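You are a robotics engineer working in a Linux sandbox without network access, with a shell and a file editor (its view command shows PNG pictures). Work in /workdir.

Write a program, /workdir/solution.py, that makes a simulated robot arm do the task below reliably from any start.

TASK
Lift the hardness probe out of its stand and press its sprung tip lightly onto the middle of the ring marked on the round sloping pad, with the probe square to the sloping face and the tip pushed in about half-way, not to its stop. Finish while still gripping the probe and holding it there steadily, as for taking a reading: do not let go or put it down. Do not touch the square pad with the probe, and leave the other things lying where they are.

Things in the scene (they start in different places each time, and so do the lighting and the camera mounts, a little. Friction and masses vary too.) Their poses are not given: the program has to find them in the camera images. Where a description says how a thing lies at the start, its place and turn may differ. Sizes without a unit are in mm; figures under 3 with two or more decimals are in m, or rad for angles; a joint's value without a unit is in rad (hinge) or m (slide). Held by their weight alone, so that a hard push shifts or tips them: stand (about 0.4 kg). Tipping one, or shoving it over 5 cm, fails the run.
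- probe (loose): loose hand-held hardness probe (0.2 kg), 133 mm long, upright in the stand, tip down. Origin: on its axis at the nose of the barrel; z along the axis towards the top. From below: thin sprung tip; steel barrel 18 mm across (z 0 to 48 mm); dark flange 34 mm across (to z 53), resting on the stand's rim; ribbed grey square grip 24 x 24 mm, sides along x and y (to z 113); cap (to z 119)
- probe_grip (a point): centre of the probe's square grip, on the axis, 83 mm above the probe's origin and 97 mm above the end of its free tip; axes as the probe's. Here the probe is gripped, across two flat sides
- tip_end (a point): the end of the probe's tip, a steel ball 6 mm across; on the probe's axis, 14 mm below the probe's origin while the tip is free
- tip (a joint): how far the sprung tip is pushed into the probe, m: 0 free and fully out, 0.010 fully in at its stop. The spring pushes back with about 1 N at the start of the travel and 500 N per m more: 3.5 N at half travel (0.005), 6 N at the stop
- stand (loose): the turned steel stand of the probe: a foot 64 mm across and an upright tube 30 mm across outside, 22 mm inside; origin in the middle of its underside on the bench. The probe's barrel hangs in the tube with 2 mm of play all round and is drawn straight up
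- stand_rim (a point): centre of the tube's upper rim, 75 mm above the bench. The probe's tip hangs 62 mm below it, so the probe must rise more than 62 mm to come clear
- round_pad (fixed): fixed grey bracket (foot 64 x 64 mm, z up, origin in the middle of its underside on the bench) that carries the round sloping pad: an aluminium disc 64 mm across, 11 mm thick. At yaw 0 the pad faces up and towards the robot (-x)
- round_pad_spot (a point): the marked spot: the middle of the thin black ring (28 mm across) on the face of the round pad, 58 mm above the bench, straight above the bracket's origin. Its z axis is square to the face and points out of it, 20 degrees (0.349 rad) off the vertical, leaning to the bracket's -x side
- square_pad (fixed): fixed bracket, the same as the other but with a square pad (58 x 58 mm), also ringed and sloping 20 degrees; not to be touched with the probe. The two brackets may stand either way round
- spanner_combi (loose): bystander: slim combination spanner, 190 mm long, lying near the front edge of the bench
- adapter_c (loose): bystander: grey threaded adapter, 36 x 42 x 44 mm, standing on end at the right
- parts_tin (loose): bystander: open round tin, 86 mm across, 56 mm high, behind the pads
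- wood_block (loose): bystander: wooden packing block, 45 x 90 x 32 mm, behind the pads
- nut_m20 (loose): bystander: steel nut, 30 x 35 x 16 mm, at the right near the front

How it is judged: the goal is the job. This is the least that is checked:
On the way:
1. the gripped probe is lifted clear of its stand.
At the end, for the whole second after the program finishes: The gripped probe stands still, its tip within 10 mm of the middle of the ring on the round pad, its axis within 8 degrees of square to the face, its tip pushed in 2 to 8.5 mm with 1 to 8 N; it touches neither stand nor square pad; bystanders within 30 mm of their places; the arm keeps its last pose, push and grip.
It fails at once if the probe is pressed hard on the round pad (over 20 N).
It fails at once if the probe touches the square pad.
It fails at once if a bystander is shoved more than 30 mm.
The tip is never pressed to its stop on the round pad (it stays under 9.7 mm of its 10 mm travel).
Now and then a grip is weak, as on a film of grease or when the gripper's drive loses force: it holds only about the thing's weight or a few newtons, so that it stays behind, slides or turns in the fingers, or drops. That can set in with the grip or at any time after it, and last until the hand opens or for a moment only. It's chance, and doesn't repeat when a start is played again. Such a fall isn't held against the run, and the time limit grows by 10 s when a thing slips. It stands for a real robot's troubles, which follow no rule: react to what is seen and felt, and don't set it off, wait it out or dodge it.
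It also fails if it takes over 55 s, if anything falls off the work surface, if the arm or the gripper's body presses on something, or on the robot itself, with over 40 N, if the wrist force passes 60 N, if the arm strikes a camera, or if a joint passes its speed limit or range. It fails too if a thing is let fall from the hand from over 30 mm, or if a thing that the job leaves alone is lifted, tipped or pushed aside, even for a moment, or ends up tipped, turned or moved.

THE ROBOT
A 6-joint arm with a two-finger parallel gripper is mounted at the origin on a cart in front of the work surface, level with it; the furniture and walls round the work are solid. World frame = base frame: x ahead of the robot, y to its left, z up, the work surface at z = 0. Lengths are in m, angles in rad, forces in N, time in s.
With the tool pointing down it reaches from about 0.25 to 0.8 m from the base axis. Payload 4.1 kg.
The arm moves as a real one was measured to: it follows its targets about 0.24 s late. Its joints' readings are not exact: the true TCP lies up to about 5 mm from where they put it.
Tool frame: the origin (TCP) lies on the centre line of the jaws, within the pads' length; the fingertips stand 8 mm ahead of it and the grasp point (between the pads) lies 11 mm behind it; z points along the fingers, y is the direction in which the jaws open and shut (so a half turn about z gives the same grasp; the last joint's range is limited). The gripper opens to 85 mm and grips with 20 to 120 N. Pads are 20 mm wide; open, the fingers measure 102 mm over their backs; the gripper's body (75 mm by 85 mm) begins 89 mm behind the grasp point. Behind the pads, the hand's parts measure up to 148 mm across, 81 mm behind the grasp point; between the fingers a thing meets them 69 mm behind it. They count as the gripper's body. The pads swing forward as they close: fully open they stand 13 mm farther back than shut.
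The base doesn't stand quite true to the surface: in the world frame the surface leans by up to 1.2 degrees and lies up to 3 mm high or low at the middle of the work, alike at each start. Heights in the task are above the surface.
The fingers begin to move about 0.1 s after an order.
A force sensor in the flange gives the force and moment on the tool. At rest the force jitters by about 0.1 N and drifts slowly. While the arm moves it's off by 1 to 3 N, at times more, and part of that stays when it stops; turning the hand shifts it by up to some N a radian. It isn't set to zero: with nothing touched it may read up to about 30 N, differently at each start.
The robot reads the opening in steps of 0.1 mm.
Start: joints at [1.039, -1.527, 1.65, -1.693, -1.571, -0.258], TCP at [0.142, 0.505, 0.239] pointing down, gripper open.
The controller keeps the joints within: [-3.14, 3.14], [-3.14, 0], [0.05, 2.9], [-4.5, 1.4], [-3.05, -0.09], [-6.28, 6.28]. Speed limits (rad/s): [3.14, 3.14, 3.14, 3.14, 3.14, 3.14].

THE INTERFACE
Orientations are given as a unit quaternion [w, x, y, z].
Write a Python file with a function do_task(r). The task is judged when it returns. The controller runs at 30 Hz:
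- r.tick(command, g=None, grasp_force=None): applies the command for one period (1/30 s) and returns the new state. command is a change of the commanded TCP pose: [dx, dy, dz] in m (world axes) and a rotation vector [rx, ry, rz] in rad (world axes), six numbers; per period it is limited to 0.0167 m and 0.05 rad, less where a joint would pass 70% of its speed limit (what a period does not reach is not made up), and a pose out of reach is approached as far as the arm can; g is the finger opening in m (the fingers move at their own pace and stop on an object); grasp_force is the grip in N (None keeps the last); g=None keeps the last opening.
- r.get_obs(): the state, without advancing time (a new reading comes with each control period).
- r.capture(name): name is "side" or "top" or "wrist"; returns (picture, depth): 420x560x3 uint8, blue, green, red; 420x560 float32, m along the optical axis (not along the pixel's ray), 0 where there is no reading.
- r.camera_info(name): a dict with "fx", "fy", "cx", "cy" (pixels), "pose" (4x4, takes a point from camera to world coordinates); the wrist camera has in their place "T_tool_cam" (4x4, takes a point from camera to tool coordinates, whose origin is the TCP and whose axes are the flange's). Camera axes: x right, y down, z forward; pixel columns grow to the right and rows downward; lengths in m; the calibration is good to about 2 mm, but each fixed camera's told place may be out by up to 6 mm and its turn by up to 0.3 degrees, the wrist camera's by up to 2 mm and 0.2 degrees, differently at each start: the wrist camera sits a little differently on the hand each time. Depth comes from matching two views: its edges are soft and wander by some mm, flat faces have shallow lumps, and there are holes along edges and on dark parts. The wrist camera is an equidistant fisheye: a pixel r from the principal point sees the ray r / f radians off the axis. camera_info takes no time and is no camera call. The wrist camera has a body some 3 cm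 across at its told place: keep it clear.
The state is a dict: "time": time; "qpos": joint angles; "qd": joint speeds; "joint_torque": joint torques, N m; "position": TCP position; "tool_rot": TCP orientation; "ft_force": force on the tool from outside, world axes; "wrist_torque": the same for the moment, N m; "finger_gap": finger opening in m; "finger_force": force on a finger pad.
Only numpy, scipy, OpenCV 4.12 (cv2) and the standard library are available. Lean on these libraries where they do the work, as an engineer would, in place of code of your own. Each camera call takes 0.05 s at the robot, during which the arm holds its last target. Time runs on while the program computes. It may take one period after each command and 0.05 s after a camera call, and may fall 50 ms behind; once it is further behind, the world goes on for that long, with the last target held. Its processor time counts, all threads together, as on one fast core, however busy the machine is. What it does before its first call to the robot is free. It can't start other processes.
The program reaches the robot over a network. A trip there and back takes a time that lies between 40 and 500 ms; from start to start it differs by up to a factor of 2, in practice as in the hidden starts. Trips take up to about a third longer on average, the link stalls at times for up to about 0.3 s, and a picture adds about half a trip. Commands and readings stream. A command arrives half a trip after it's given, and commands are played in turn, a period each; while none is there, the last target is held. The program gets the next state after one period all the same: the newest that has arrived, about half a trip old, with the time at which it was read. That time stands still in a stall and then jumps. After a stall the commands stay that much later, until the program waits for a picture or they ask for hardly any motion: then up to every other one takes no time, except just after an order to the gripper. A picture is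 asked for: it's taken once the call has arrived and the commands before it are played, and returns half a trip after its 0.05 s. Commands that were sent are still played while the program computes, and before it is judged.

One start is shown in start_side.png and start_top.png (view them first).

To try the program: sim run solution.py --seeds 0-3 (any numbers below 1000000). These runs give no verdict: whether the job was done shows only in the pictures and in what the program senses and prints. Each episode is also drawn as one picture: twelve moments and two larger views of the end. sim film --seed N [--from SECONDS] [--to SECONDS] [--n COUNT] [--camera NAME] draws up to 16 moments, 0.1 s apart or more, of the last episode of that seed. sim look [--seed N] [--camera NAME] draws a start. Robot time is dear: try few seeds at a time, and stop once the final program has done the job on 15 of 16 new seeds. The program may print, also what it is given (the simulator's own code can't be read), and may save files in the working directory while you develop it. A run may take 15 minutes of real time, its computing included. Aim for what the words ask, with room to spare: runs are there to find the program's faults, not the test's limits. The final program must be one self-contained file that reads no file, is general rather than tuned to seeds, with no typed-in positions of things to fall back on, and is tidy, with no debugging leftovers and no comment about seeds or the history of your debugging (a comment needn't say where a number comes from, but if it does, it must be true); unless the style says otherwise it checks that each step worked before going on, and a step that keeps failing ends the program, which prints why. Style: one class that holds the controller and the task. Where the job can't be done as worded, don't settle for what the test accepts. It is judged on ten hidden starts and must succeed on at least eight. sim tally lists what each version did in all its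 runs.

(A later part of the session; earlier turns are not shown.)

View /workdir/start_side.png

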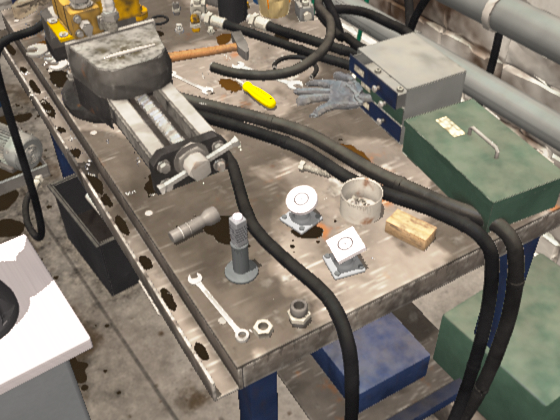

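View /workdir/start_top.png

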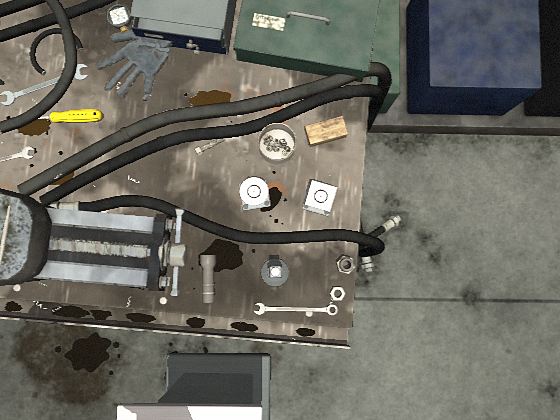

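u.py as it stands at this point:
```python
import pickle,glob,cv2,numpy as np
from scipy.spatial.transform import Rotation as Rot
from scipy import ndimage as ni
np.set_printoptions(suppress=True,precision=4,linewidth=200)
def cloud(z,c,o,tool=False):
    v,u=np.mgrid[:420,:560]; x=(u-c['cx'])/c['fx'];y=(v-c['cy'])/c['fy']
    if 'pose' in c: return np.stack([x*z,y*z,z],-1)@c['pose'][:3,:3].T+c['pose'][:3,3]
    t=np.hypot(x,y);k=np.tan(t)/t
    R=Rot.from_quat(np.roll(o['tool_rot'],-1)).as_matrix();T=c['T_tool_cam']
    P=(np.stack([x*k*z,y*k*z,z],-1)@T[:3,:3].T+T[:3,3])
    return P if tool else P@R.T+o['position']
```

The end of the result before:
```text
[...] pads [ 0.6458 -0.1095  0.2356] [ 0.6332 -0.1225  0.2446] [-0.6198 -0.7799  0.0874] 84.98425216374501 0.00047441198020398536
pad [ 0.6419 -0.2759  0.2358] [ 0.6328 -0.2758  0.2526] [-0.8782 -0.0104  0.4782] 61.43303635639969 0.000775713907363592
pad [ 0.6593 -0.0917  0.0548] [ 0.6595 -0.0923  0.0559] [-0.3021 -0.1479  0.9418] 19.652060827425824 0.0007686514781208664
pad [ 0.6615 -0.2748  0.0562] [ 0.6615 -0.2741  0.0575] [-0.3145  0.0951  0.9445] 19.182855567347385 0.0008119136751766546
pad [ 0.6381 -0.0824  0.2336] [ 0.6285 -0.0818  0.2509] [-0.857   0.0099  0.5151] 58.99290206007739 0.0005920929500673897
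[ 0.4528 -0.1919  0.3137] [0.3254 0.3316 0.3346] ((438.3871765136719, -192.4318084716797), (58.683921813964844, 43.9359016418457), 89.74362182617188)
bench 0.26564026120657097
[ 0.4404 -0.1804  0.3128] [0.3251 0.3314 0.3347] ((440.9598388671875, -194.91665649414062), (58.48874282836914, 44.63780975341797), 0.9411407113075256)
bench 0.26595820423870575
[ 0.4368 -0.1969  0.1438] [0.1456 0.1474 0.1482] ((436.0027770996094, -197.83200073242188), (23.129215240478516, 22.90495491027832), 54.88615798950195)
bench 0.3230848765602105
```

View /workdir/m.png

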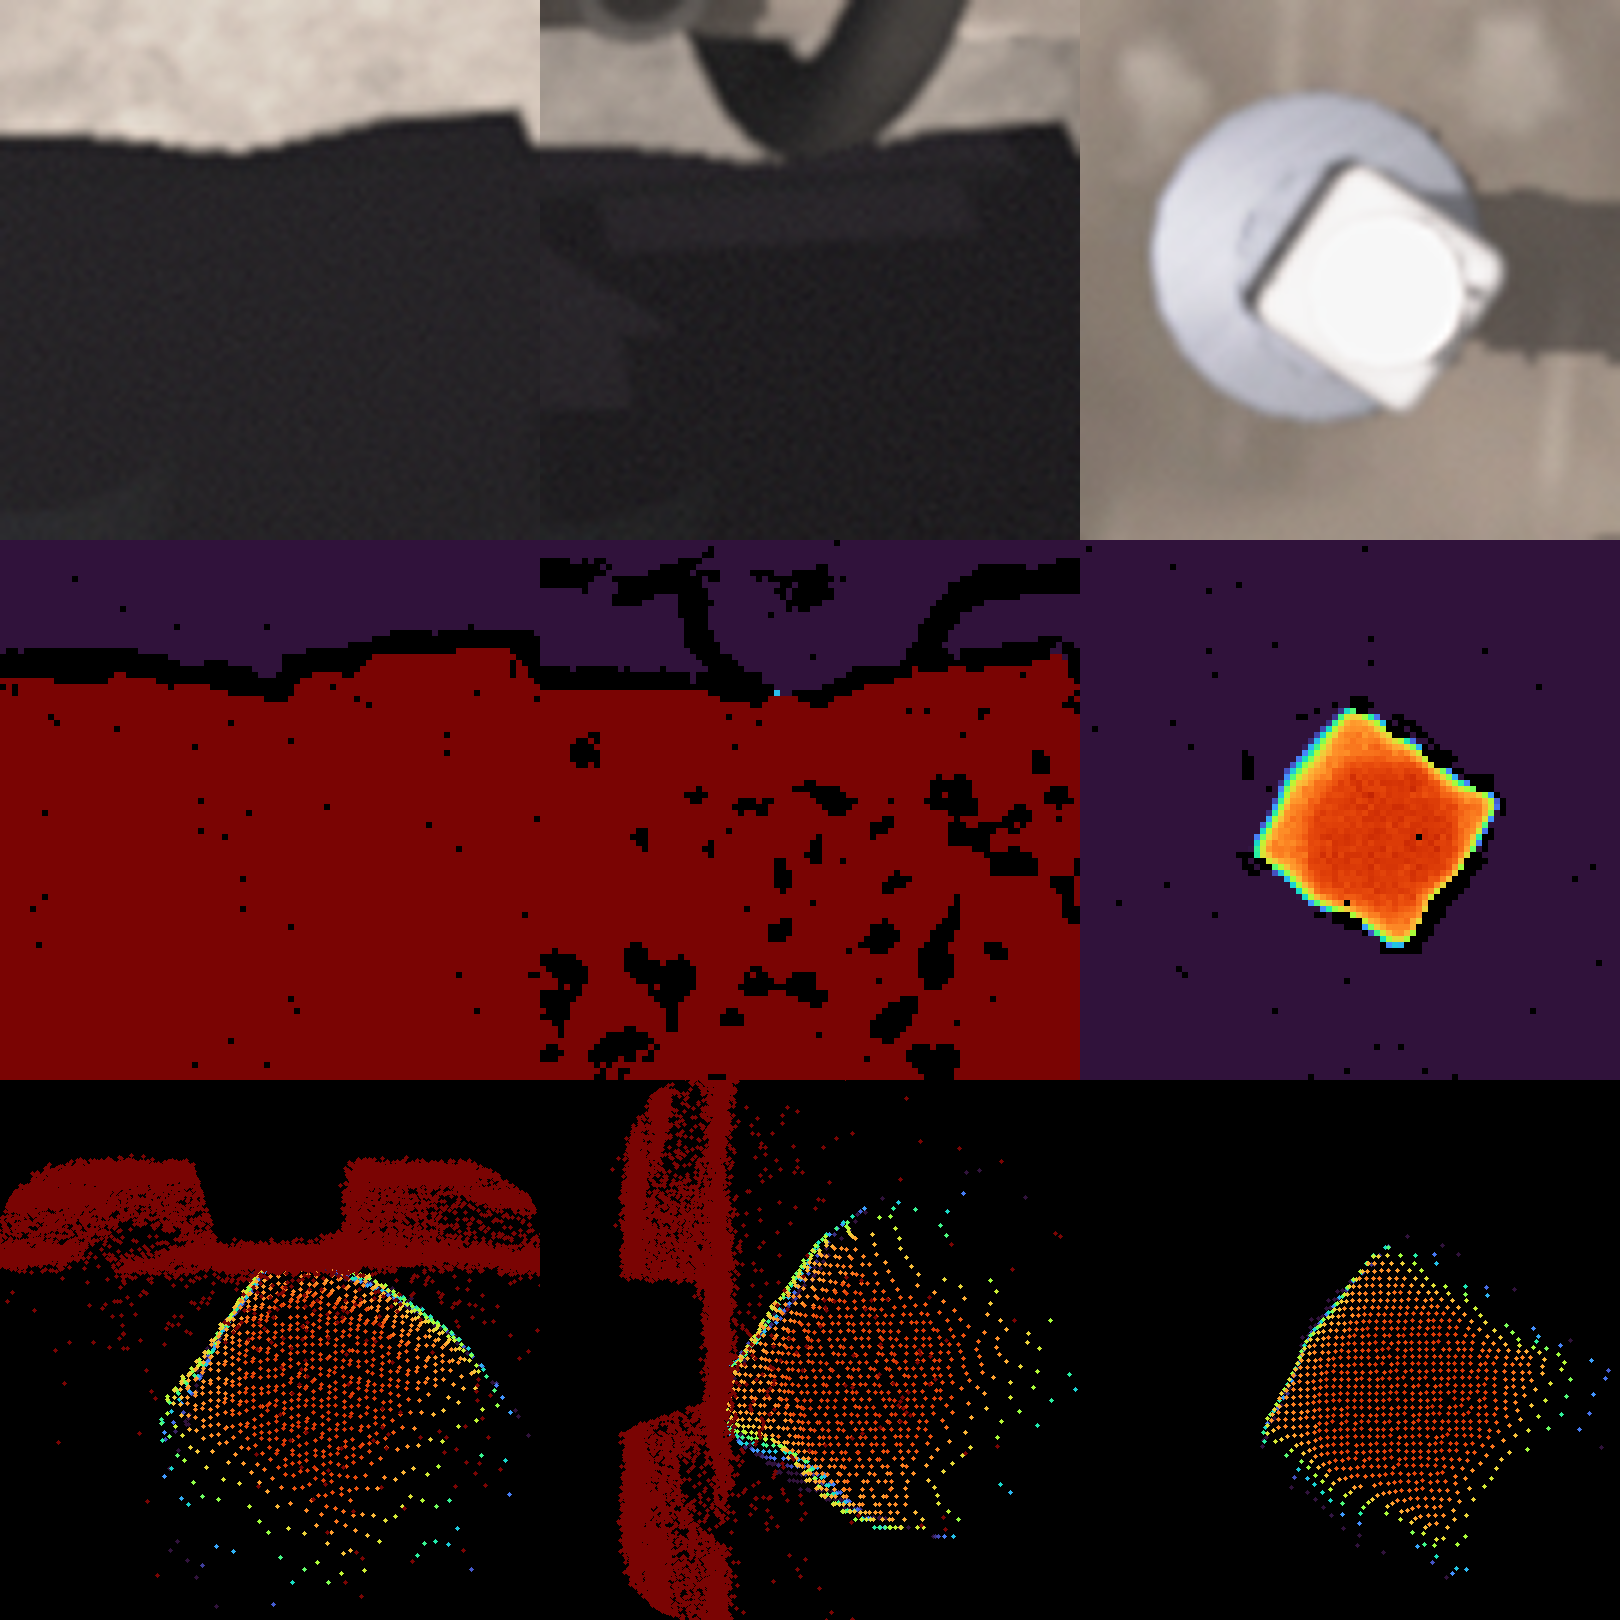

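```bash
cd /workdir; cat > solution.py <<'E'
"""Lift the hardness probe out of its stand and press its tip half-way in on the round pad."""
from types import SimpleNamespace

import cv2
import numpy as np
from scipy import ndimage
from scipy.spatial.transform import Rotation

RATE = 30.0
UP = np.array([0.0, 0.0, 1.0])

GRASP_BEHIND_TCP = 0.012
OPEN_GAP = 0.085
GRIP_FORCE = 70.0
CAP_HEIGHT = 0.146
CAP_TO_GRIP = 0.036
PROBE_LENGTH = 0.133
SPOT_HEIGHT = 0.058
RING_RADIUS = 0.014
PAD_SLOPE = np.radians(20)
PRELOAD, STIFFNESS, HALF_TRAVEL = 1.0, 500.0, 0.005


class StepFailed(Exception):
    """A step did not give the result it should."""


def unit(v):
    return v / np.linalg.norm(v)


def frame(z, x_hint):
    """The orientation with the given z axis whose x axis lies nearest to x_hint."""
    z = unit(z)
    x = unit(x_hint - z * (x_hint @ z))
    return Rotation.from_matrix(np.column_stack([x, np.cross(z, x), z]))


def fit_plane(points, tolerances):
    """A point and the upward normal of a plane, refitted to the points within each tolerance."""
    kept = points
    for tolerance in (*tolerances, None):
        if len(kept) < 20:
            raise StepFailed("too few depth readings on a face")
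        centre = kept.mean(0)
        normal = np.linalg.eigh(np.cov(kept.T))[1][:, 0]
        if tolerance:
            kept = points[np.abs((points - centre) @ normal) < tolerance]
    return centre, normal * np.sign(normal[2])


class ProbeTask:
    def __init__(self, robot):
        self.r = robot
        self.state = robot.get_obs()
        self.pos = np.array(self.state["position"])
        self.rot = self.measured_rot()
        self.cameras = {}

    # ---- motion

    def measured_rot(self):
        return Rotation.from_quat(self.state["tool_rot"], scalar_first=True)

    def tick(self, command=np.zeros(6), **gripper):
        self.state = self.r.tick(command, **gripper)
        self.pos = self.pos + command[:3]
        self.rot = Rotation.from_rotvec(command[3:]) * self.rot

    def wait(self, seconds):
        for _ in range(round(seconds * RATE)):
            self.tick()

    def move(self, pos, rot=None, speed=0.4):
        turn = np.zeros(3) if rot is None else (rot * self.rot.inv()).as_rotvec()
        change = np.r_[pos - self.pos, turn]
        length = np.linalg.norm(change[:3])
        seconds = max(0.3, np.pi / 2 * length / speed, np.pi / 2 * np.linalg.norm(turn) / 1.1, np.sqrt(length * 3.5))
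        phase = np.linspace(0, np.pi, int(seconds * RATE) + 2)
        for share in np.diff(-np.cos(phase)) / 2:
            self.tick(change * share)

    def arrived(self):
        return (np.linalg.norm(self.state["position"] - self.pos) < 0.0006
                and (self.measured_rot() * self.rot.inv()).magnitude() < 0.004)

    def settle(self):
        for _ in range(int(3 * RATE)):
            if self.arrived():
                return
            self.tick()
        raise StepFailed("the arm did not reach its target")

    # ---- pictures

    def look(self, name="wrist"):
        if name == "wrist":
            self.wait(0.5)
        picture, depth = self.r.capture(name)
        self.state = self.r.get_obs()
        if name == "wrist" and not self.arrived():
            self.settle()
            picture, depth = self.r.capture(name)
            self.state = self.r.get_obs()
        return self.make_view(name, picture, depth)

    def make_view(self, name, picture, depth):
        info = self.r.camera_info(name)
        fisheye = name == "wrist"
        if name not in self.cameras:
            v, u = np.indices(depth.shape)
            x, y = (u - info["cx"]) / info["fx"], (v - info["cy"]) / info["fy"]
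            angle = np.hypot(x, y) + 1e-9
            scale = np.tan(angle) / angle if fisheye else 1.0
            self.cameras[name] = np.dstack([x * scale, y * scale, np.ones_like(x)]).astype(np.float32)
        tool = np.eye(4)
        tool[:3, :3], tool[:3, 3] = self.measured_rot().as_matrix(), self.state["position"]
        pose = tool @ info["T_tool_cam"] if fisheye else info["pose"]
        points = cv2.transform(self.cameras[name] * depth[..., None], pose[:3])
        points[depth <= 0] = np.nan
        return SimpleNamespace(grey=cv2.cvtColor(picture, cv2.COLOR_BGR2GRAY), points=points, depth=depth,
                               pose=pose, tool=tool, info=info, fisheye=fisheye)

    @staticmethod
    def project(view, points):
        """Pixel columns and rows of world points."""
        local = (points - view.pose[:3, 3]) @ view.pose[:3, :3]
        x, y = local[..., 0] / local[..., 2], local[..., 1] / local[..., 2]
        radius = np.hypot(x, y) + 1e-9
        scale = np.arctan(radius) / radius if view.fisheye else 1.0
        info = view.info
        return ((info["cx"] + info["fx"] * x * scale).astype(np.float32),
                (info["cy"] + info["fy"] * y * scale).astype(np.float32))

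    @staticmethod
    def near(view, centre, radius):
        """The points of a view within a horizontal distance of a place."""
        dx, dy = view.points[..., 0] - np.float32(centre[0]), view.points[..., 1] - np.float32(centre[1])
        return view.points[dx * dx + dy * dy < radius ** 2].astype(float)

    def camera_over(self, target, distance, rot):
        """The TCP position that puts the wrist camera straight above a target."""
        return target + distance * UP - rot.apply(self.r.camera_info("wrist")["T_tool_cam"][:3, 3])

    # ---- finding things

    def survey(self, view):
        """Rough places of the probe's cap and of the pads, the rounder pad first."""
        points = view.points
        reach = np.hypot(points[..., 0], points[..., 1])
        in_reach = (reach > 0.25) & (reach < 0.85) & (points[..., 0] > 0.25)
        centre, normal = fit_plane(points[in_reach & (np.abs(points[..., 2]) < 0.025)][::7].astype(float), (0.01, 0.006))
        height = (points - centre) @ normal
        self.highest = np.percentile(height[in_reach], 99.9)

        def blobs(level, least, most):
            mask = cv2.morphologyEx((height > level).astype(np.uint8), cv2.MORPH_CLOSE, np.ones((3, 3)))
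            labels, _ = ndimage.label(cv2.morphologyEx(mask, cv2.MORPH_OPEN, np.ones((3, 3))))
            for index, box in enumerate(ndimage.find_objects(labels), 1):
                inside = (labels[box] == index) & in_reach[box]
                area = np.sum((view.depth[box][inside] / view.info["fx"]) ** 2)
                if least < area < most:
                    yield points[box][inside].astype(float), height[box][inside]

        caps = []
        for blob, heights in blobs(0.09, 1e-4, 15e-4):
            top = np.percentile(heights, 85)
            place = np.median(blob[heights > top - 0.02], axis=0)
            around = self.near(view, place, 0.06)
            around = around[np.linalg.norm(around[:, :2] - place[:2], axis=1) > 0.03]
            if abs(top - CAP_HEIGHT) < 0.04 and np.mean(around[:, 2] > 0.08) < 0.02:
                caps.append((abs(top - CAP_HEIGHT), np.r_[place[:2], CAP_HEIGHT]))
        pads = []
        for blob, heights in blobs(0.036, 15e-4, 60e-4):
            if abs(np.median(heights) - SPOT_HEIGHT) < 0.018:
                try:
                    pad = self.measure_pad(view, np.median(blob, axis=0))
                    pads.append((pad.squareness, np.r_[pad.spot[:2], SPOT_HEIGHT]))
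                except StepFailed:
                    continue
        if not caps or not pads:
            raise StepFailed("the top camera shows no %s" % ("ringed pad" if caps else "upright probe"))
        return min(caps, key=lambda c: c[0])[1], [place for _, place in sorted(pads, key=lambda p: p[0])]

    def find_ring(self, view, centre, normal):
        """The middle of the black ring on a plane, from the picture rectified onto that plane."""
        cell, half = 0.0005, 70
        axes = frame(normal, np.array([1.0, 0.0, 0.0])).as_matrix()[:, :2]
        grid = np.moveaxis(np.mgrid[-half:half + 1, -half:half + 1], 0, -1) * cell
        flat = cv2.remap(view.grey, *self.project(view, centre + grid @ axes.T), cv2.INTER_LINEAR)
        lines = cv2.morphologyEx(flat, cv2.MORPH_BLACKHAT, cv2.getStructuringElement(cv2.MORPH_ELLIPSE, (13, 13)))
        radius = np.linalg.norm(grid, axis=-1)[36:-36, 36:-36]
        ring = np.exp(-0.5 * ((radius - RING_RADIUS) / 0.0008) ** 2).astype(np.float32)
        match = cv2.matchTemplate(np.minimum(lines, 60).astype(np.float32), ring, cv2.TM_CCOEFF_NORMED)
        _, score, _, (column, row) = cv2.minMaxLoc(match)
        self.ring_score = score
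        if score < 0.3:
            raise StepFailed("no ring is seen on the pad")
        return centre + axes @ ((np.array([row, column]) - 36) * cell)

    def measure_pad(self, view, guess):
        """The spot, the normal and the squareness of the outline of the pad near a guessed place."""
        points = self.near(view, guess, 0.055)
        points = points[np.abs(points[:, 2] - guess[2]) < 0.025]
        spot, noise = guess, 0.002 if view.fisheye else 0.007
        for _ in range(2):
            inner = points[np.linalg.norm(points[:, :2] - spot[:2], axis=1) < 0.024]
            centre, normal = fit_plane(inner, (2 * noise, noise))
            spot = self.find_ring(view, centre, normal)
        local = frame(normal, np.array([1.0, 0.0, 0.0])).inv().apply(points - spot)
        face = local[np.abs(local[:, 2]) < 2 * noise]
        offsets = face[:, 0] + 1j * face[:, 1]
        offsets = offsets[np.abs(offsets) < 0.045]
        squareness = np.abs(np.sum(offsets ** 4)) / np.sum(np.abs(offsets) ** 4)
        return SimpleNamespace(spot=spot, normal=normal, squareness=squareness)

    def find_round_pad(self, places):
        for place in places:
            self.move(self.camera_over(place, 0.30, self.down), self.down)
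            pad = self.measure_pad(self.look(), place)
            print("pad", pad, np.degrees(np.arccos(pad.normal[2])), self.ring_score, place)
            if pad.squareness < 0.2 and abs(np.arccos(pad.normal[2]) - PAD_SLOPE) < 0.08:
                return pad
        raise StepFailed("none of the pads is round")

    def measure_upright(self, view, guess):
        """The top of the standing probe, its axis, and the direction of one of its flat sides."""
        points = self.near(view, guess, 0.12)
        _, axis = fit_plane(points[np.abs(points[:, 2]) < 0.012][::5], (0.004, 0.002))
        top = self.near(view, guess, 0.035)
        top = top[np.abs(top[:, 2] - CAP_HEIGHT) < 0.025]
        if len(top) < 200:
            raise StepFailed("the probe is not standing in its stand")
        level = np.percentile(top[:, 2], 75)
        top = top[top[:, 2] > level - 0.014]
        centre, sides, angle = cv2.minAreaRect((top[:, :2] * 1000).astype(np.float32))
        print("probe", centre, sides, angle, level, axis, guess)
        if not all(18 < side < 31 for side in sides):
            raise StepFailed("the probe's square grip is not recognised")
        angle = np.radians(angle)
        return np.r_[np.array(centre) / 1000, level], axis, np.array([np.cos(angle), np.sin(angle), 0.0])

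    # ---- the task

    def run(self):
        self.down = frame(-UP, np.array([0.0, 1.0, 0.0]))
        cap, places = self.survey(self.look("top"))
        travel = max(self.pos[2], self.highest + 0.08)
        self.move(np.r_[self.pos[:2], travel])
        self.move(np.r_[self.camera_over(places[0], 0.3, self.down)[:2], travel], self.down, speed=0.48)
        pad = self.find_round_pad(places)
        self.move(self.pos + 0.03 * UP)
        self.move(self.camera_over(cap, 0.225, self.down))
        cap, axis, side = self.measure_upright(self.look(), cap)
        sides = [side, -side, np.cross(UP, side), -np.cross(UP, side)]
        rot = frame(-axis, max(sides, key=lambda s: s[1]))
        self.move(cap + 0.03 * axis, rot)
        self.move(cap - (CAP_TO_GRIP + GRASP_BEHIND_TCP) * axis, speed=0.15)
        self.look()
        self.tick(g=0.0, grasp_force=GRIP_FORCE)
        self.wait(1.5)
        self.look()
        self.move(self.pos + 0.035 * axis, speed=0.08)
        self.look()
        self.move(self.pos + 0.07 * axis, speed=0.15)
        self.look()
        rot = frame(-pad.normal, np.cross(pad.normal, UP))
        ahead = PROBE_LENGTH - CAP_TO_GRIP - GRASP_BEHIND_TCP
        self.move(pad.spot + pad.normal * (ahead + 0.05), rot, speed=0.25)
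        self.look()
        self.r.capture("side")
        self.move(pad.spot + pad.normal * (ahead + 0.015), rot, speed=0.1)
        self.look()
        self.wait(0.4)
        base = self.state["ft_force"] @ pad.normal
        for _ in range(400):
            if self.state["ft_force"] @ pad.normal - base > 1.8:
                break
            lead = (self.state["position"] - self.pos) @ pad.normal
            self.tick(np.r_[-pad.normal * (0.004 / RATE if lead < 0.003 else 0), 0, 0, 0])
        self.wait(1.5)
        self.look()
        self.r.capture("side")


def do_task(r):
    try:
        ProbeTask(r).run()
    except StepFailed as error:
        print("Stopped:", error)
E
cat > rec.py <<'E'

import pickle as _pk, time as _tm
class _Rec:
    def __init__(s,r): s.r=r; s.D={'pics':[],'log':[]}; s.p=r.get_obs()['position'].copy()
    def tick(s,c,**k):
        o=s.r.tick(c,**k); s.p=s.p+c[:3]; s.D['log'].append((dict(o),s.p,k)); return o
    def get_obs(s): return s.r.get_obs()
    def camera_info(s,n): return s.r.camera_info(n)
    def capture(s,n):
        x=s.r.capture(n); s.D['pics'].append(('',n,x,s.r.camera_info(n),dict(s.r.get_obs()))); return x
_do=do_task
def do_task(r):
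    w=_Rec(r)
    try: _do(w)
    finally:
        f='data/r_%d.pkl'%(int(_tm.time()*1000)%10**9); print(f); _pk.dump(w.D,open(f,'wb'))
E
cat >> u.py <<'E'
class Fake:
    def __init__(s,pic): s.pic=pic
    def get_obs(s): return s.pic[4]
    def camera_info(s,n): return s.pic[3]
def view(pic):
    import solution
    t=solution.ProbeTask(Fake(pic)); return t,t.make_view(pic[1],*pic[2])
E
cat > v.py <<'E'
from u import *
import solution,time
pics=[pickle.load(open(f,'rb')) for f in glob.glob('data/cap_*')]
pics=[('','top',d['top'][0],d['top'][1],d['obs']) for d in pics]
D=pickle.load(open(sorted(glob.glob('data/ex_*.pkl'))[0],'rb'))
for p in pics+[D['pics'][0]]:
    t0=time.time();t,v=view(p); c,pl=t.survey(v); print(c,pl,t.highest,time.time()-t0)
    for q in pl: print(t.measure_pad(v,q),t.ring_score)
for p in D['pics'][1:4]:
    t,v=view(p)
    for q in pl: print(t.measure_pad(v,q),t.ring_score)
t,v=view(D['pics'][6]); t.measure_upright(v,c)
E
python3 v.py
```

```text
[ 0.453  -0.2382  0.146 ] [array([ 0.6485, -0.2794,  0.058 ]), array([ 0.6538, -0.0728,  0.058 ])] 0.20441563154714473 0.08816361427307129
namespace(spot=array([ 0.6483, -0.2797,  0.0472]), normal=array([-0.5037,  0.1781,  0.8453]), squareness=np.float64(0.07057088735890901)) 0.7549910545349121
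namespace(spot=array([ 0.6539, -0.0725,  0.0486]), normal=array([-0.4632,  0.1446,  0.8744]), squareness=np.float64(0.3122895899085612)) 0.7612618207931519
[ 0.4335 -0.2238  0.146 ] [array([ 0.622 , -0.1657,  0.058 ]), array([ 0.6031, -0.3315,  0.058 ])] 0.20571421950032404 0.05948781967163086
namespace(spot=array([ 0.6217, -0.1658,  0.051 ]), normal=array([-0.2598,  0.0789,  0.9624]), squareness=np.float64(0.10148878812281927)) 0.7670754790306091
namespace(spot=array([ 0.6033, -0.3314,  0.0513]), normal=array([-0.3193,  0.0066,  0.9476]), squareness=np.float64(0.3111403453004147)) 0.7645648121833801
[ 0.4404 -0.1927  0.146 ] [array([ 0.6621, -0.2754,  0.058 ]), array([ 0.6574, -0.0872,  0.058 ])] 0.204836240444977 0.055737972259521484
namespace(spot=array([ 0.6619, -0.2752,  0.0622]), normal=array([-0.4349,  0.0417,  0.8995]), squareness=np.float64(0.05781487402037953)) 0.7974333167076111
namespace(spot=array([ 0.6573, -0.0871,  0.0555]), normal=array([-0.4402, -0.3077,  0.8435]), squareness=np.float64(0.3772661396706489)) 0.7402108311653137
namespace(spot=array([ 0.6593, -0.2784,  0.0565]), normal=array([-0.3232,  0.1016,  0.9408]), squareness=np.float64(0.02516093972352312)) 0.9741938710212708
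namespace(spot=array([ 0.656 , -0.0896,  0.0558]), normal=array([-0.2986, -0.1582,  0.9412]), squareness=np.float64(0.3833714177859792)) 0.9594582319259644
namespace(spot=array([ 0.6601, -0.2788,  0.0561]), normal=array([-0.3162,  0.0992,  0.9435]), squareness=np.float64(0.027996376608960816)) 0.9768744707107544
namespace(spot=array([ 0.6565, -0.0898,  0.0554]), normal=array([-0.3009, -0.1483,  0.9421]), squareness=np.float64(0.3915355625272479)) 0.9666876196861267
namespace(spot=array([ 0.6579, -0.278 ,  0.0566]), normal=array([-0.319,  0.095,  0.943]), squareness=np.float64(0.019692725710919415)) 0.9562917351722717
namespace(spot=array([ 0.6541, -0.089 ,  0.0561]), normal=array([-0.2984, -0.1533,  0.9421]), squareness=np.float64(0.4349153908480253)) 0.9538525342941284
probe (436.093505859375, -197.80703735351562) (22.8689022064209, 22.172954559326172) 56.992828369140625 0.14703623950481415 [0.0084 0.0055 0.9999] [ 0.4404 -0.1927  0.146 ]
```

```bash
cd /workdir; cat solution.py rec.py > dev.py; sim run dev.py --seeds 3-5
```

```text
seed 3: ran (28.27 s)
  peaks (forces smoothed over 0.04 s; joint_speed as a share of its limit): {'wrist_N': 4.74, 'joint_speed': 0.42}
  printed:
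    pad namespace(spot=array([ 0.61462656, -0.28361705,  0.05806777]), normal=array([-0.32960684,  0.00739993,  0.94408928]), squareness=np.float64(0.009783834555446541)) 19.24995467014212 0.8399572968482971 [ 0.61134415 -0.28901869  0.058     ]
    probe (448.07550048828125, -251.9131317138672) (23.274145126342773, 23.716341018676758) 85.1359634399414 0.14811229705810547 [0.01042063 0.00483697 0.999934  ] [ 0.44582585 -0.25312483  0.146     ]
    data/r_219363490.pkl
seed 4: ran (29.39 s)
  peaks (forces smoothed over 0.04 s; joint_speed as a share of its limit): {'wrist_N': 5.16, 'joint_speed': 0.37}
  printed:
    pad namespace(spot=array([ 0.66635106, -0.08653653,  0.05381939]), normal=array([-0.32939895,  0.08182692,  0.94063845]), squareness=np.float64(0.03872926286644979)) 19.840947192600574 0.9392266869544983 [ 0.65760279 -0.08543287  0.058     ]
    probe (436.1812438964844, -197.44110107421875) (23.737707138061523, 24.43789291381836) 65.48709869384766 0.1458660066127777 [0.00946388 0.00421751 0.99994632] [ 0.42521811 -0.1957555   0.146     ]
    data/r_219370461.pkl
seed 5: ran (29.12 s, 0.07 s of it while the program computed)
  peaks (forces smoothed over 0.04 s; joint_speed as a share of its limit): {'wrist_N': 5.07, 'joint_speed': 0.42}
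  printed:
    pad namespace(spot=array([ 0.62284008, -0.33227533,  0.05417731]), normal=array([-0.32117451,  0.08221001,  0.94344499]), squareness=np.float64(0.035812285868018476)) 19.361612465945818 0.8428235650062561 [ 0.61732461 -0.33368387  0.058     ]
    probe (444.35089111328125, -157.39511108398438) (24.57345962524414, 21.83878517150879) 29.680471420288086 0.1448529250919819 [6.25325416e-03 9.31383742e-04 9.99980014e-01] [ 0.4384371  -0.15475507  0.146     ]
    data/r_219366292.pkl
seed 3 drawn, picture: /workdir/pics/film_7_3.png
seed 4 drawn, picture: /workdir/pics/film_7_4.png
seed 5 drawn, picture: /workdir/pics/film_7_5.png
3 run
```

View /workdir/pics/film_7_4.png

```bash
cd /workdir; cat > v.py <<'E'
from u import *
rows=[]
for f in ['219363490','219370461','219366292']:
    D=pickle.load(open(f'data/r_{f}.pkl','rb'))
    W=[p for p in D['pics'] if p[1]=='wrist']; print([round(p[4]['time'],1) for p in W])
    rows.append(np.hstack([cv2.resize(W[i][2][0][150:360,210:400],None,fx=2.2,fy=2.2,interpolation=cv2.INTER_CUBIC) for i in (2,3,-3,-1)]))
    L=D['log']; n=-Rot.from_quat(L[-1][0]['tool_rot'],scalar_first=True).as_matrix()[:,2]
    i0=[i for i,l in enumerate(L) if l[2]][0]
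    for o,p,k in L[i0:i0+130:5]: print('%.2f gap %.4f ff %.1f z %.4f'%(o['time'],o['finger_gap'],o['finger_force'],o['position'][2]),o['ft_force'].round(2))
    for o,p,k in L[-230::6]: print('%.2f s %.2f cmd %.2f F %.2f ff %.1f'%(o['time'],(o['position']-L[-1][1])@n*1e3,(p-L[-1][1])@n*1e3,o['ft_force']@n,o['finger_force']))
cv2.imwrite('m.png',np.vstack(rows))
E
python3 v.py
```

View /workdir/m.png

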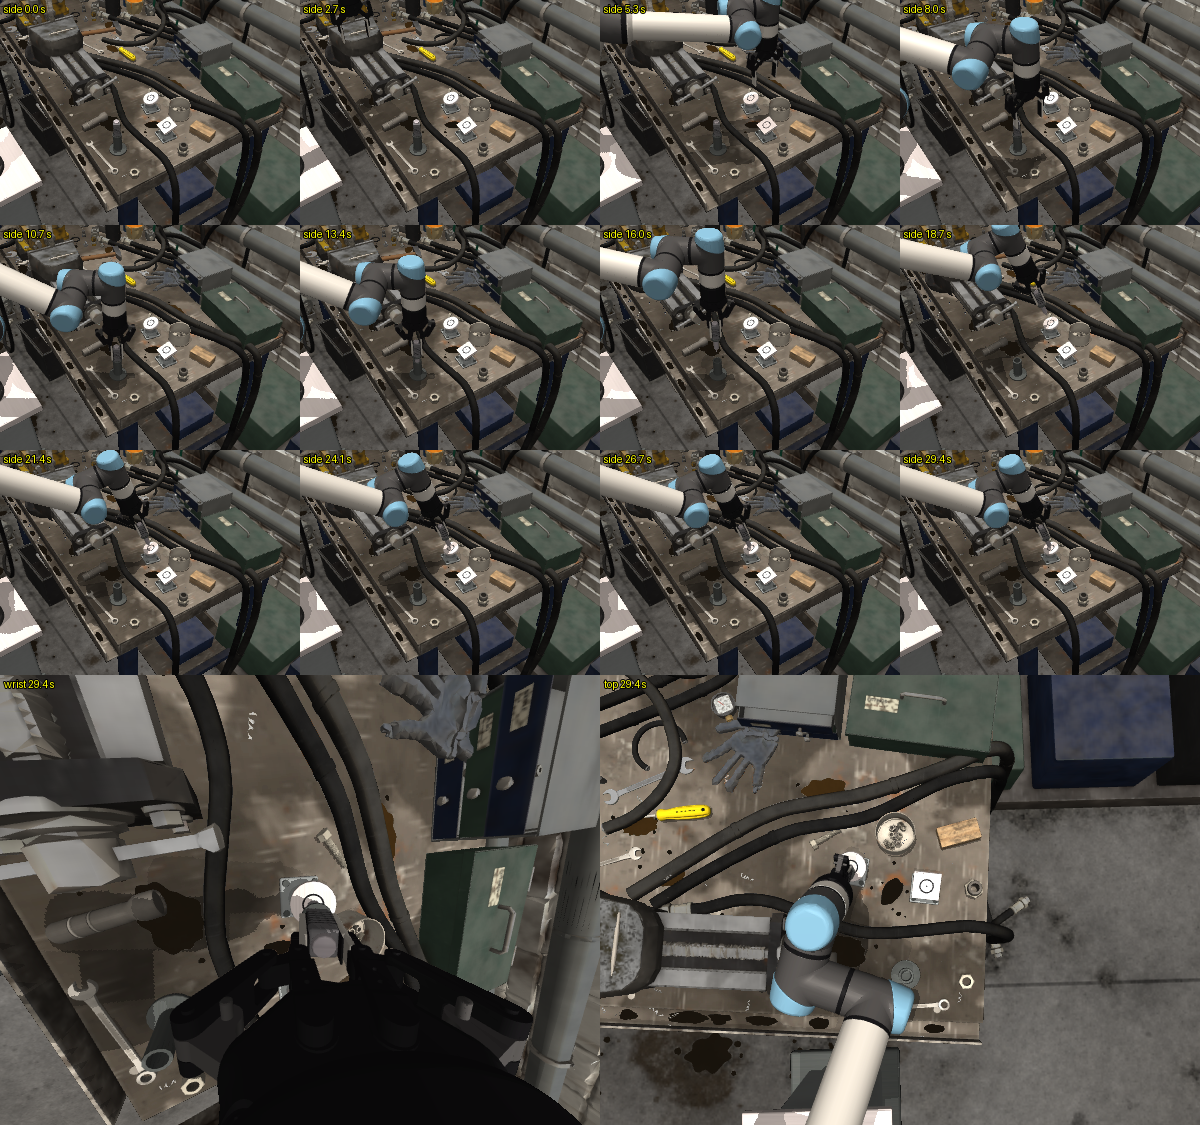

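```text
[5.5, 7.6, 9.9, 12.4, 14.0, 15.7, 17.4, 19.3, 26.4]
9.94 gap 0.0854 ff 0.0 z 0.1002 [2.35 0.12 0.79]
10.11 gap 0.0854 ff 0.0 z 0.1001 [2.22 0.28 0.06]
10.28 gap 0.0848 ff 0.0 z 0.1001 [2.43 0.07 0.22]
10.44 gap 0.0607 ff 0.0 z 0.1001 [ 2.1  -0.03  0.06]
10.59 gap 0.0383 ff 0.0 z 0.1001 [2.   0.29 0.36]
10.78 gap 0.0221 ff 70.1 z 0.1004 [ 2.23 -0.    3.42]
10.92 gap 0.0221 ff 70.1 z 0.1004 [ 2.2  -0.33  3.33]
11.08 gap 0.0221 ff 70.1 z 0.1004 [2.77 0.09 3.27]
11.28 gap 0.0221 ff 70.1 z 0.1004 [ 2.34 -0.09  3.6 ]
11.43 gap 0.0221 ff 70.1 z 0.1004 [ 2.52 -0.03  3.38]
11.61 gap 0.0221 ff 70.1 z 0.1004 [2.46 0.03 3.61]
11.78 gap 0.0221 ff 70.1 z 0.1004 [2.57 0.05 3.49]
11.94 gap 0.0221 ff 70.1 z 0.1004 [1.93 0.01 3.57]
12.53 gap 0.0221 ff 70.1 z 0.1004 [2.17 0.24 3.39]
12.69 gap 0.0221 ff 70.1 z 0.1004 [2.34 0.15 3.41]
12.88 gap 0.0221 ff 69.4 z 0.1012 [ 1.99  0.31 -3.07]
13.04 gap 0.0221 ff 69.4 z 0.1072 [ 2.14  0.16 -3.01]
13.19 gap 0.0221 ff 69.4 z 0.1163 [ 2.14 -0.11 -3.34]
13.33 gap 0.0221 ff 69.4 z 0.1250 [ 1.54  0.05 -2.66]
13.54 gap 0.0221 ff 69.4 z 0.1325 [ 1.83  0.25 -3.25]
14.13 gap 0.0221 ff 69.4 z 0.1349 [ 2.09  0.24 -3.05]
14.27 gap 0.0221 ff 69.4 z 0.1349 [ 1.68  0.56 -2.91]
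14.45 gap 0.0221 ff 69.4 z 0.1358 [ 1.83  0.32 -3.61]
14.61 gap 0.0221 ff 69.4 z 0.1428 [ 2.16  0.08 -3.65]
14.78 gap 0.0221 ff 69.4 z 0.1610 [ 2.04 -0.44 -3.39]
14.94 gap 0.0221 ff 69.4 z 0.1810 [ 1.79  0.23 -2.73]
17.90 s 51.64 cmd 50.75 F -2.68 ff 69.4
18.10 s 51.64 cmd 36.05 F -2.81 ff 69.4
18.32 s 50.42 cmd 19.55 F -2.28 ff 69.4
18.51 s 42.18 cmd 16.93 F -2.26 ff 69.4
18.72 s 27.58 cmd 16.93 F -2.86 ff 69.4
18.91 s 19.42 cmd 16.93 F -2.90 ff 69.4
19.53 s 16.66 cmd 16.93 F -2.26 ff 69.4
19.72 s 16.64 cmd 16.93 F -2.62 ff 69.4
19.94 s 16.64 cmd 16.13 F -2.58 ff 69.4
20.13 s 16.60 cmd 15.33 F -2.55 ff 69.4
20.33 s 16.13 cmd 14.53 F -2.29 ff 69.4
20.54 s 15.37 cmd 13.73 F -2.75 ff 69.4
20.73 s 14.68 cmd 12.93 F -2.33 ff 69.4
20.94 s 13.84 cmd 12.13 F -2.76 ff 69.4
21.13 s 13.11 cmd 11.33 F -2.61 ff 69.4
21.32 s 12.35 cmd 10.53 F -2.49 ff 69.4
21.54 s 11.49 cmd 9.73 F -2.80 ff 69.4
21.74 s 10.69 cmd 8.93 F -2.65 ff 69.4
21.93 s 9.92 cmd 8.13 F -1.91 ff 69.4
22.13 s 9.12 cmd 7.33 F -2.92 ff 69.4
22.30 s 8.45 cmd 6.53 F -2.72 ff 69.4
22.52 s 7.59 cmd 5.73 F -2.68 ff 69.4
22.73 s 6.76 cmd 4.93 F -2.82 ff 69.4
22.92 s 5.99 cmd 4.13 F -2.48 ff 69.4
23.14 s 5.09 cmd 3.33 F -2.53 ff 69.4
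23.34 s 4.29 cmd 2.53 F -2.83 ff 69.4
23.53 s 3.52 cmd 1.73 F -2.89 ff 69.4
23.73 s 2.81 cmd 0.93 F -1.61 ff 69.5
23.94 s 1.99 cmd 0.13 F -0.95 ff 69.6
24.13 s 1.25 cmd 0.00 F -0.85 ff 69.6
24.34 s 0.45 cmd 0.00 F -0.78 ff 69.6
24.53 s 0.03 cmd 0.00 F -0.04 ff 69.7
24.72 s -0.07 cmd 0.00 F -0.33 ff 69.7
24.93 s -0.10 cmd 0.00 F -0.34 ff 69.7
25.13 s -0.10 cmd 0.00 F -0.23 ff 69.7
25.32 s -0.10 cmd 0.00 F -0.19 ff 69.7
25.52 s -0.10 cmd 0.00 F -0.02 ff 69.7
25.73 s -0.10 cmd 0.00 F -0.02 ff 69.7
25.93 s -0.10 cmd 0.00 F -0.12 ff 69.7
[5.1, 7.5, 9.9, 12.4, 14.1, 15.8, 18.1, 20.2, 27.5]
9.96 gap 0.0854 ff 0.0 z 0.0979 [-5.84 -0.37 -1.47]
10.12 gap 0.0854 ff 0.0 z 0.0979 [-5.69 -0.17 -1.66]
10.28 gap 0.0854 ff 0.0 z 0.0979 [-6.36  0.1  -1.46]
10.46 gap 0.0645 ff 0.0 z 0.0979 [-6.03 -0.09 -1.88]
10.62 gap 0.0395 ff 0.0 z 0.0979 [-5.75 -0.27 -1.51]
10.79 gap 0.0224 ff 68.2 z 0.0982 [-6.23 -0.1   2.25]
10.96 gap 0.0224 ff 68.2 z 0.0982 [-6.32 -0.01  2.48]
11.12 gap 0.0224 ff 68.2 z 0.0982 [-6.25  0.05  2.6 ]
11.29 gap 0.0224 ff 68.2 z 0.0982 [-6.25  0.31  2.49]
11.46 gap 0.0224 ff 68.2 z 0.0982 [-6.23 -0.13  2.35]
11.62 gap 0.0224 ff 68.2 z 0.0982 [-6.16  0.02  2.43]
11.78 gap 0.0224 ff 68.2 z 0.0982 [-6.29 -0.06  2.05]
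11.95 gap 0.0224 ff 68.2 z 0.0982 [-6.33  0.12  2.24]
12.61 gap 0.0224 ff 68.2 z 0.0982 [-6.26 -0.01  2.2 ]
12.77 gap 0.0224 ff 68.2 z 0.0982 [-6.25 -0.02  2.42]
12.94 gap 0.0224 ff 67.7 z 0.0986 [-6.65 -0.3  -4.05]
13.12 gap 0.0224 ff 67.7 z 0.1032 [-6.15 -0.06 -4.24]
13.28 gap 0.0224 ff 67.7 z 0.1119 [-6.25  0.34 -4.09]
13.42 gap 0.0224 ff 67.7 z 0.1211 [-6.41  0.65 -3.96]
13.57 gap 0.0224 ff 67.7 z 0.1282 [-5.89  0.09 -3.97]
14.20 gap 0.0224 ff 67.7 z 0.1327 [-6.28 -0.57 -3.79]
14.38 gap 0.0224 ff 67.7 z 0.1327 [-6.08  0.25 -3.87]
14.57 gap 0.0224 ff 67.7 z 0.1334 [-6.   -0.19 -4.34]
14.73 gap 0.0224 ff 67.7 z 0.1412 [-6.21  0.18 -4.87]
14.87 gap 0.0224 ff 67.7 z 0.1547 [-5.53 -0.15 -4.51]
15.07 gap 0.0224 ff 67.7 z 0.1808 [-6.54 -0.15 -4.11]
18.89 s 52.37 cmd 39.89 F -2.06 ff 67.6
19.09 s 52.19 cmd 22.17 F -2.19 ff 67.6
19.29 s 46.05 cmd 17.60 F -2.28 ff 67.6
19.48 s 32.20 cmd 17.60 F -2.24 ff 67.6
19.69 s 21.07 cmd 17.60 F -2.24 ff 67.6
20.39 s 17.40 cmd 17.60 F -1.64 ff 67.6
20.60 s 17.39 cmd 17.60 F -1.98 ff 67.6
20.80 s 17.37 cmd 16.93 F -1.89 ff 67.6
20.99 s 17.38 cmd 16.13 F -1.94 ff 67.6
21.20 s 17.03 cmd 15.33 F -2.06 ff 67.6
21.39 s 16.37 cmd 14.53 F -1.53 ff 67.6
21.59 s 15.59 cmd 13.73 F -1.51 ff 67.6
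21.79 s 14.85 cmd 12.93 F -1.47 ff 67.6
21.98 s 14.11 cmd 12.13 F -1.31 ff 67.6
22.19 s 13.29 cmd 11.33 F -1.91 ff 67.6
22.38 s 12.56 cmd 10.53 F -1.52 ff 67.6
22.60 s 11.66 cmd 9.73 F -2.03 ff 67.6
22.77 s 11.00 cmd 8.93 F -1.84 ff 67.6
22.95 s 10.26 cmd 8.13 F -2.33 ff 67.6
23.17 s 9.40 cmd 7.33 F -2.03 ff 67.6
23.37 s 8.60 cmd 6.53 F -1.93 ff 67.6
23.60 s 7.67 cmd 5.73 F -2.03 ff 67.6
23.79 s 6.90 cmd 4.93 F -1.95 ff 67.6
24.00 s 6.06 cmd 4.13 F -1.76 ff 67.6
24.19 s 5.30 cmd 3.33 F -1.97 ff 67.6
24.39 s 4.52 cmd 2.53 F -1.05 ff 67.6
24.59 s 3.78 cmd 1.73 F -0.48 ff 67.7
24.78 s 3.05 cmd 0.93 F -0.28 ff 67.7
24.95 s 2.40 cmd 0.13 F -0.14 ff 67.8
25.18 s 1.49 cmd 0.00 F 0.48 ff 67.8
25.39 s 0.69 cmd 0.00 F 0.89 ff 67.9
25.58 s 0.18 cmd 0.00 F 1.36 ff 67.9
25.79 s 0.03 cmd 0.00 F 1.19 ff 67.9
25.99 s 0.00 cmd 0.00 F 1.28 ff 67.9
26.18 s -0.00 cmd 0.00 F 1.13 ff 67.9
26.38 s -0.00 cmd 0.00 F 1.00 ff 67.9
26.57 s -0.00 cmd 0.00 F 1.11 ff 67.9
26.78 s -0.00 cmd 0.00 F 0.72 ff 67.9
26.98 s -0.00 cmd 0.00 F 1.21 ff 67.9
[5.7, 7.9, 10.4, 12.8, 14.5, 16.1, 18.4, 20.2, 27.3]
10.45 gap 0.0854 ff 0.0 z 0.0969 [ 0.11 -7.27 -1.12]
10.62 gap 0.0854 ff 0.0 z 0.0969 [ 0.11 -7.23 -1.16]
10.78 gap 0.0830 ff 0.0 z 0.0969 [-0.07 -7.66 -1.27]
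10.95 gap 0.0569 ff 0.0 z 0.0969 [ 0.14 -7.45 -0.99]
11.11 gap 0.0332 ff 0.0 z 0.0969 [-0.21 -7.4  -1.02]
11.25 gap 0.0223 ff 69.7 z 0.0971 [-0.02 -7.41  2.57]
11.45 gap 0.0223 ff 69.7 z 0.0971 [ 0.09 -7.3   2.49]
11.61 gap 0.0223 ff 69.7 z 0.0971 [ 0.55 -7.38  2.65]
11.78 gap 0.0223 ff 69.7 z 0.0971 [ 0.12 -7.45  2.31]
11.94 gap 0.0223 ff 69.7 z 0.0971 [ 0.17 -7.42  2.37]
12.12 gap 0.0223 ff 69.7 z 0.0971 [ 0.72 -7.42  2.68]
12.28 gap 0.0223 ff 69.7 z 0.0971 [ 0.31 -7.6   2.72]
12.45 gap 0.0223 ff 69.7 z 0.0971 [ 0.46 -7.62  2.29]
13.02 gap 0.0223 ff 69.7 z 0.0971 [ 0.42 -7.68  2.29]
13.17 gap 0.0223 ff 69.7 z 0.0971 [ 0.44 -7.35  2.24]
13.35 gap 0.0223 ff 69.1 z 0.0985 [-0.03 -7.21 -3.59]
13.52 gap 0.0223 ff 69.1 z 0.1048 [-0.38 -7.45 -3.54]
13.68 gap 0.0223 ff 69.1 z 0.1152 [-0.34 -7.83 -3.49]
13.85 gap 0.0223 ff 69.1 z 0.1250 [-0.42 -7.51 -3.05]
14.00 gap 0.0223 ff 69.1 z 0.1294 [-0.18 -7.52 -2.58]
14.58 gap 0.0223 ff 69.1 z 0.1317 [-0.17 -7.45 -3.25]
14.76 gap 0.0223 ff 69.1 z 0.1317 [-0.22 -7.79 -3.21]
14.92 gap 0.0223 ff 69.1 z 0.1332 [-0.16 -7.42 -3.73]
15.08 gap 0.0223 ff 69.1 z 0.1424 [ 0.02 -6.61 -4.51]
15.25 gap 0.0223 ff 69.1 z 0.1601 [-1.19 -7.47 -3.27]
15.42 gap 0.0223 ff 69.1 z 0.1808 [-0.02 -7.67 -3.56]
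18.82 s 51.83 cmd 49.45 F -4.17 ff 69.0
19.05 s 51.82 cmd 32.95 F -4.19 ff 69.0
19.24 s 49.91 cmd 18.25 F -3.63 ff 69.0
19.45 s 38.08 cmd 17.07 F -3.03 ff 69.0
19.65 s 24.12 cmd 17.07 F -4.39 ff 69.0
20.25 s 16.89 cmd 17.07 F -3.59 ff 69.0
20.47 s 16.84 cmd 17.07 F -3.68 ff 69.0
20.66 s 16.83 cmd 16.93 F -3.51 ff 69.0
20.87 s 16.83 cmd 16.13 F -3.97 ff 69.0
21.07 s 16.71 cmd 15.33 F -3.70 ff 69.0
21.27 s 16.12 cmd 14.53 F -3.77 ff 69.0
21.47 s 15.41 cmd 13.73 F -3.94 ff 69.0
21.67 s 14.64 cmd 12.93 F -3.51 ff 69.0
21.87 s 13.85 cmd 12.13 F -4.38 ff 69.0
22.06 s 13.08 cmd 11.33 F -3.78 ff 69.0
22.25 s 12.33 cmd 10.53 F -3.98 ff 69.0
22.47 s 11.48 cmd 9.73 F -4.06 ff 69.0
22.67 s 10.68 cmd 8.93 F -3.87 ff 69.0
22.87 s 9.88 cmd 8.13 F -3.66 ff 69.0
23.06 s 9.11 cmd 7.33 F -4.08 ff 69.0
23.27 s 8.28 cmd 6.53 F -3.70 ff 69.0
23.45 s 7.55 cmd 5.73 F -3.94 ff 69.0
23.66 s 6.71 cmd 4.93 F -4.03 ff 69.0
23.86 s 5.91 cmd 4.13 F -3.70 ff 69.0
24.07 s 5.08 cmd 3.33 F -4.03 ff 69.0
24.26 s 4.31 cmd 2.53 F -3.85 ff 69.0
24.46 s 3.56 cmd 1.73 F -2.73 ff 69.1
24.65 s 2.85 cmd 0.93 F -2.50 ff 69.2
24.86 s 2.05 cmd 0.13 F -2.23 ff 69.3
25.05 s 1.30 cmd 0.00 F -1.78 ff 69.3
25.27 s 0.48 cmd 0.00 F -1.17 ff 69.4
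25.46 s 0.11 cmd 0.00 F -1.05 ff 69.4
25.66 s 0.01 cmd 0.00 F -0.92 ff 69.4
25.86 s -0.01 cmd 0.00 F -0.79 ff 69.4
26.06 s -0.02 cmd 0.00 F -0.66 ff 69.4
26.26 s -0.02 cmd 0.00 F -0.73 ff 69.4
26.47 s -0.02 cmd 0.00 F -0.85 ff 69.4
26.66 s -0.02 cmd 0.00 F -0.88 ff 69.4
26.86 s -0.02 cmd 0.00 F -1.56 ff 69.4
```

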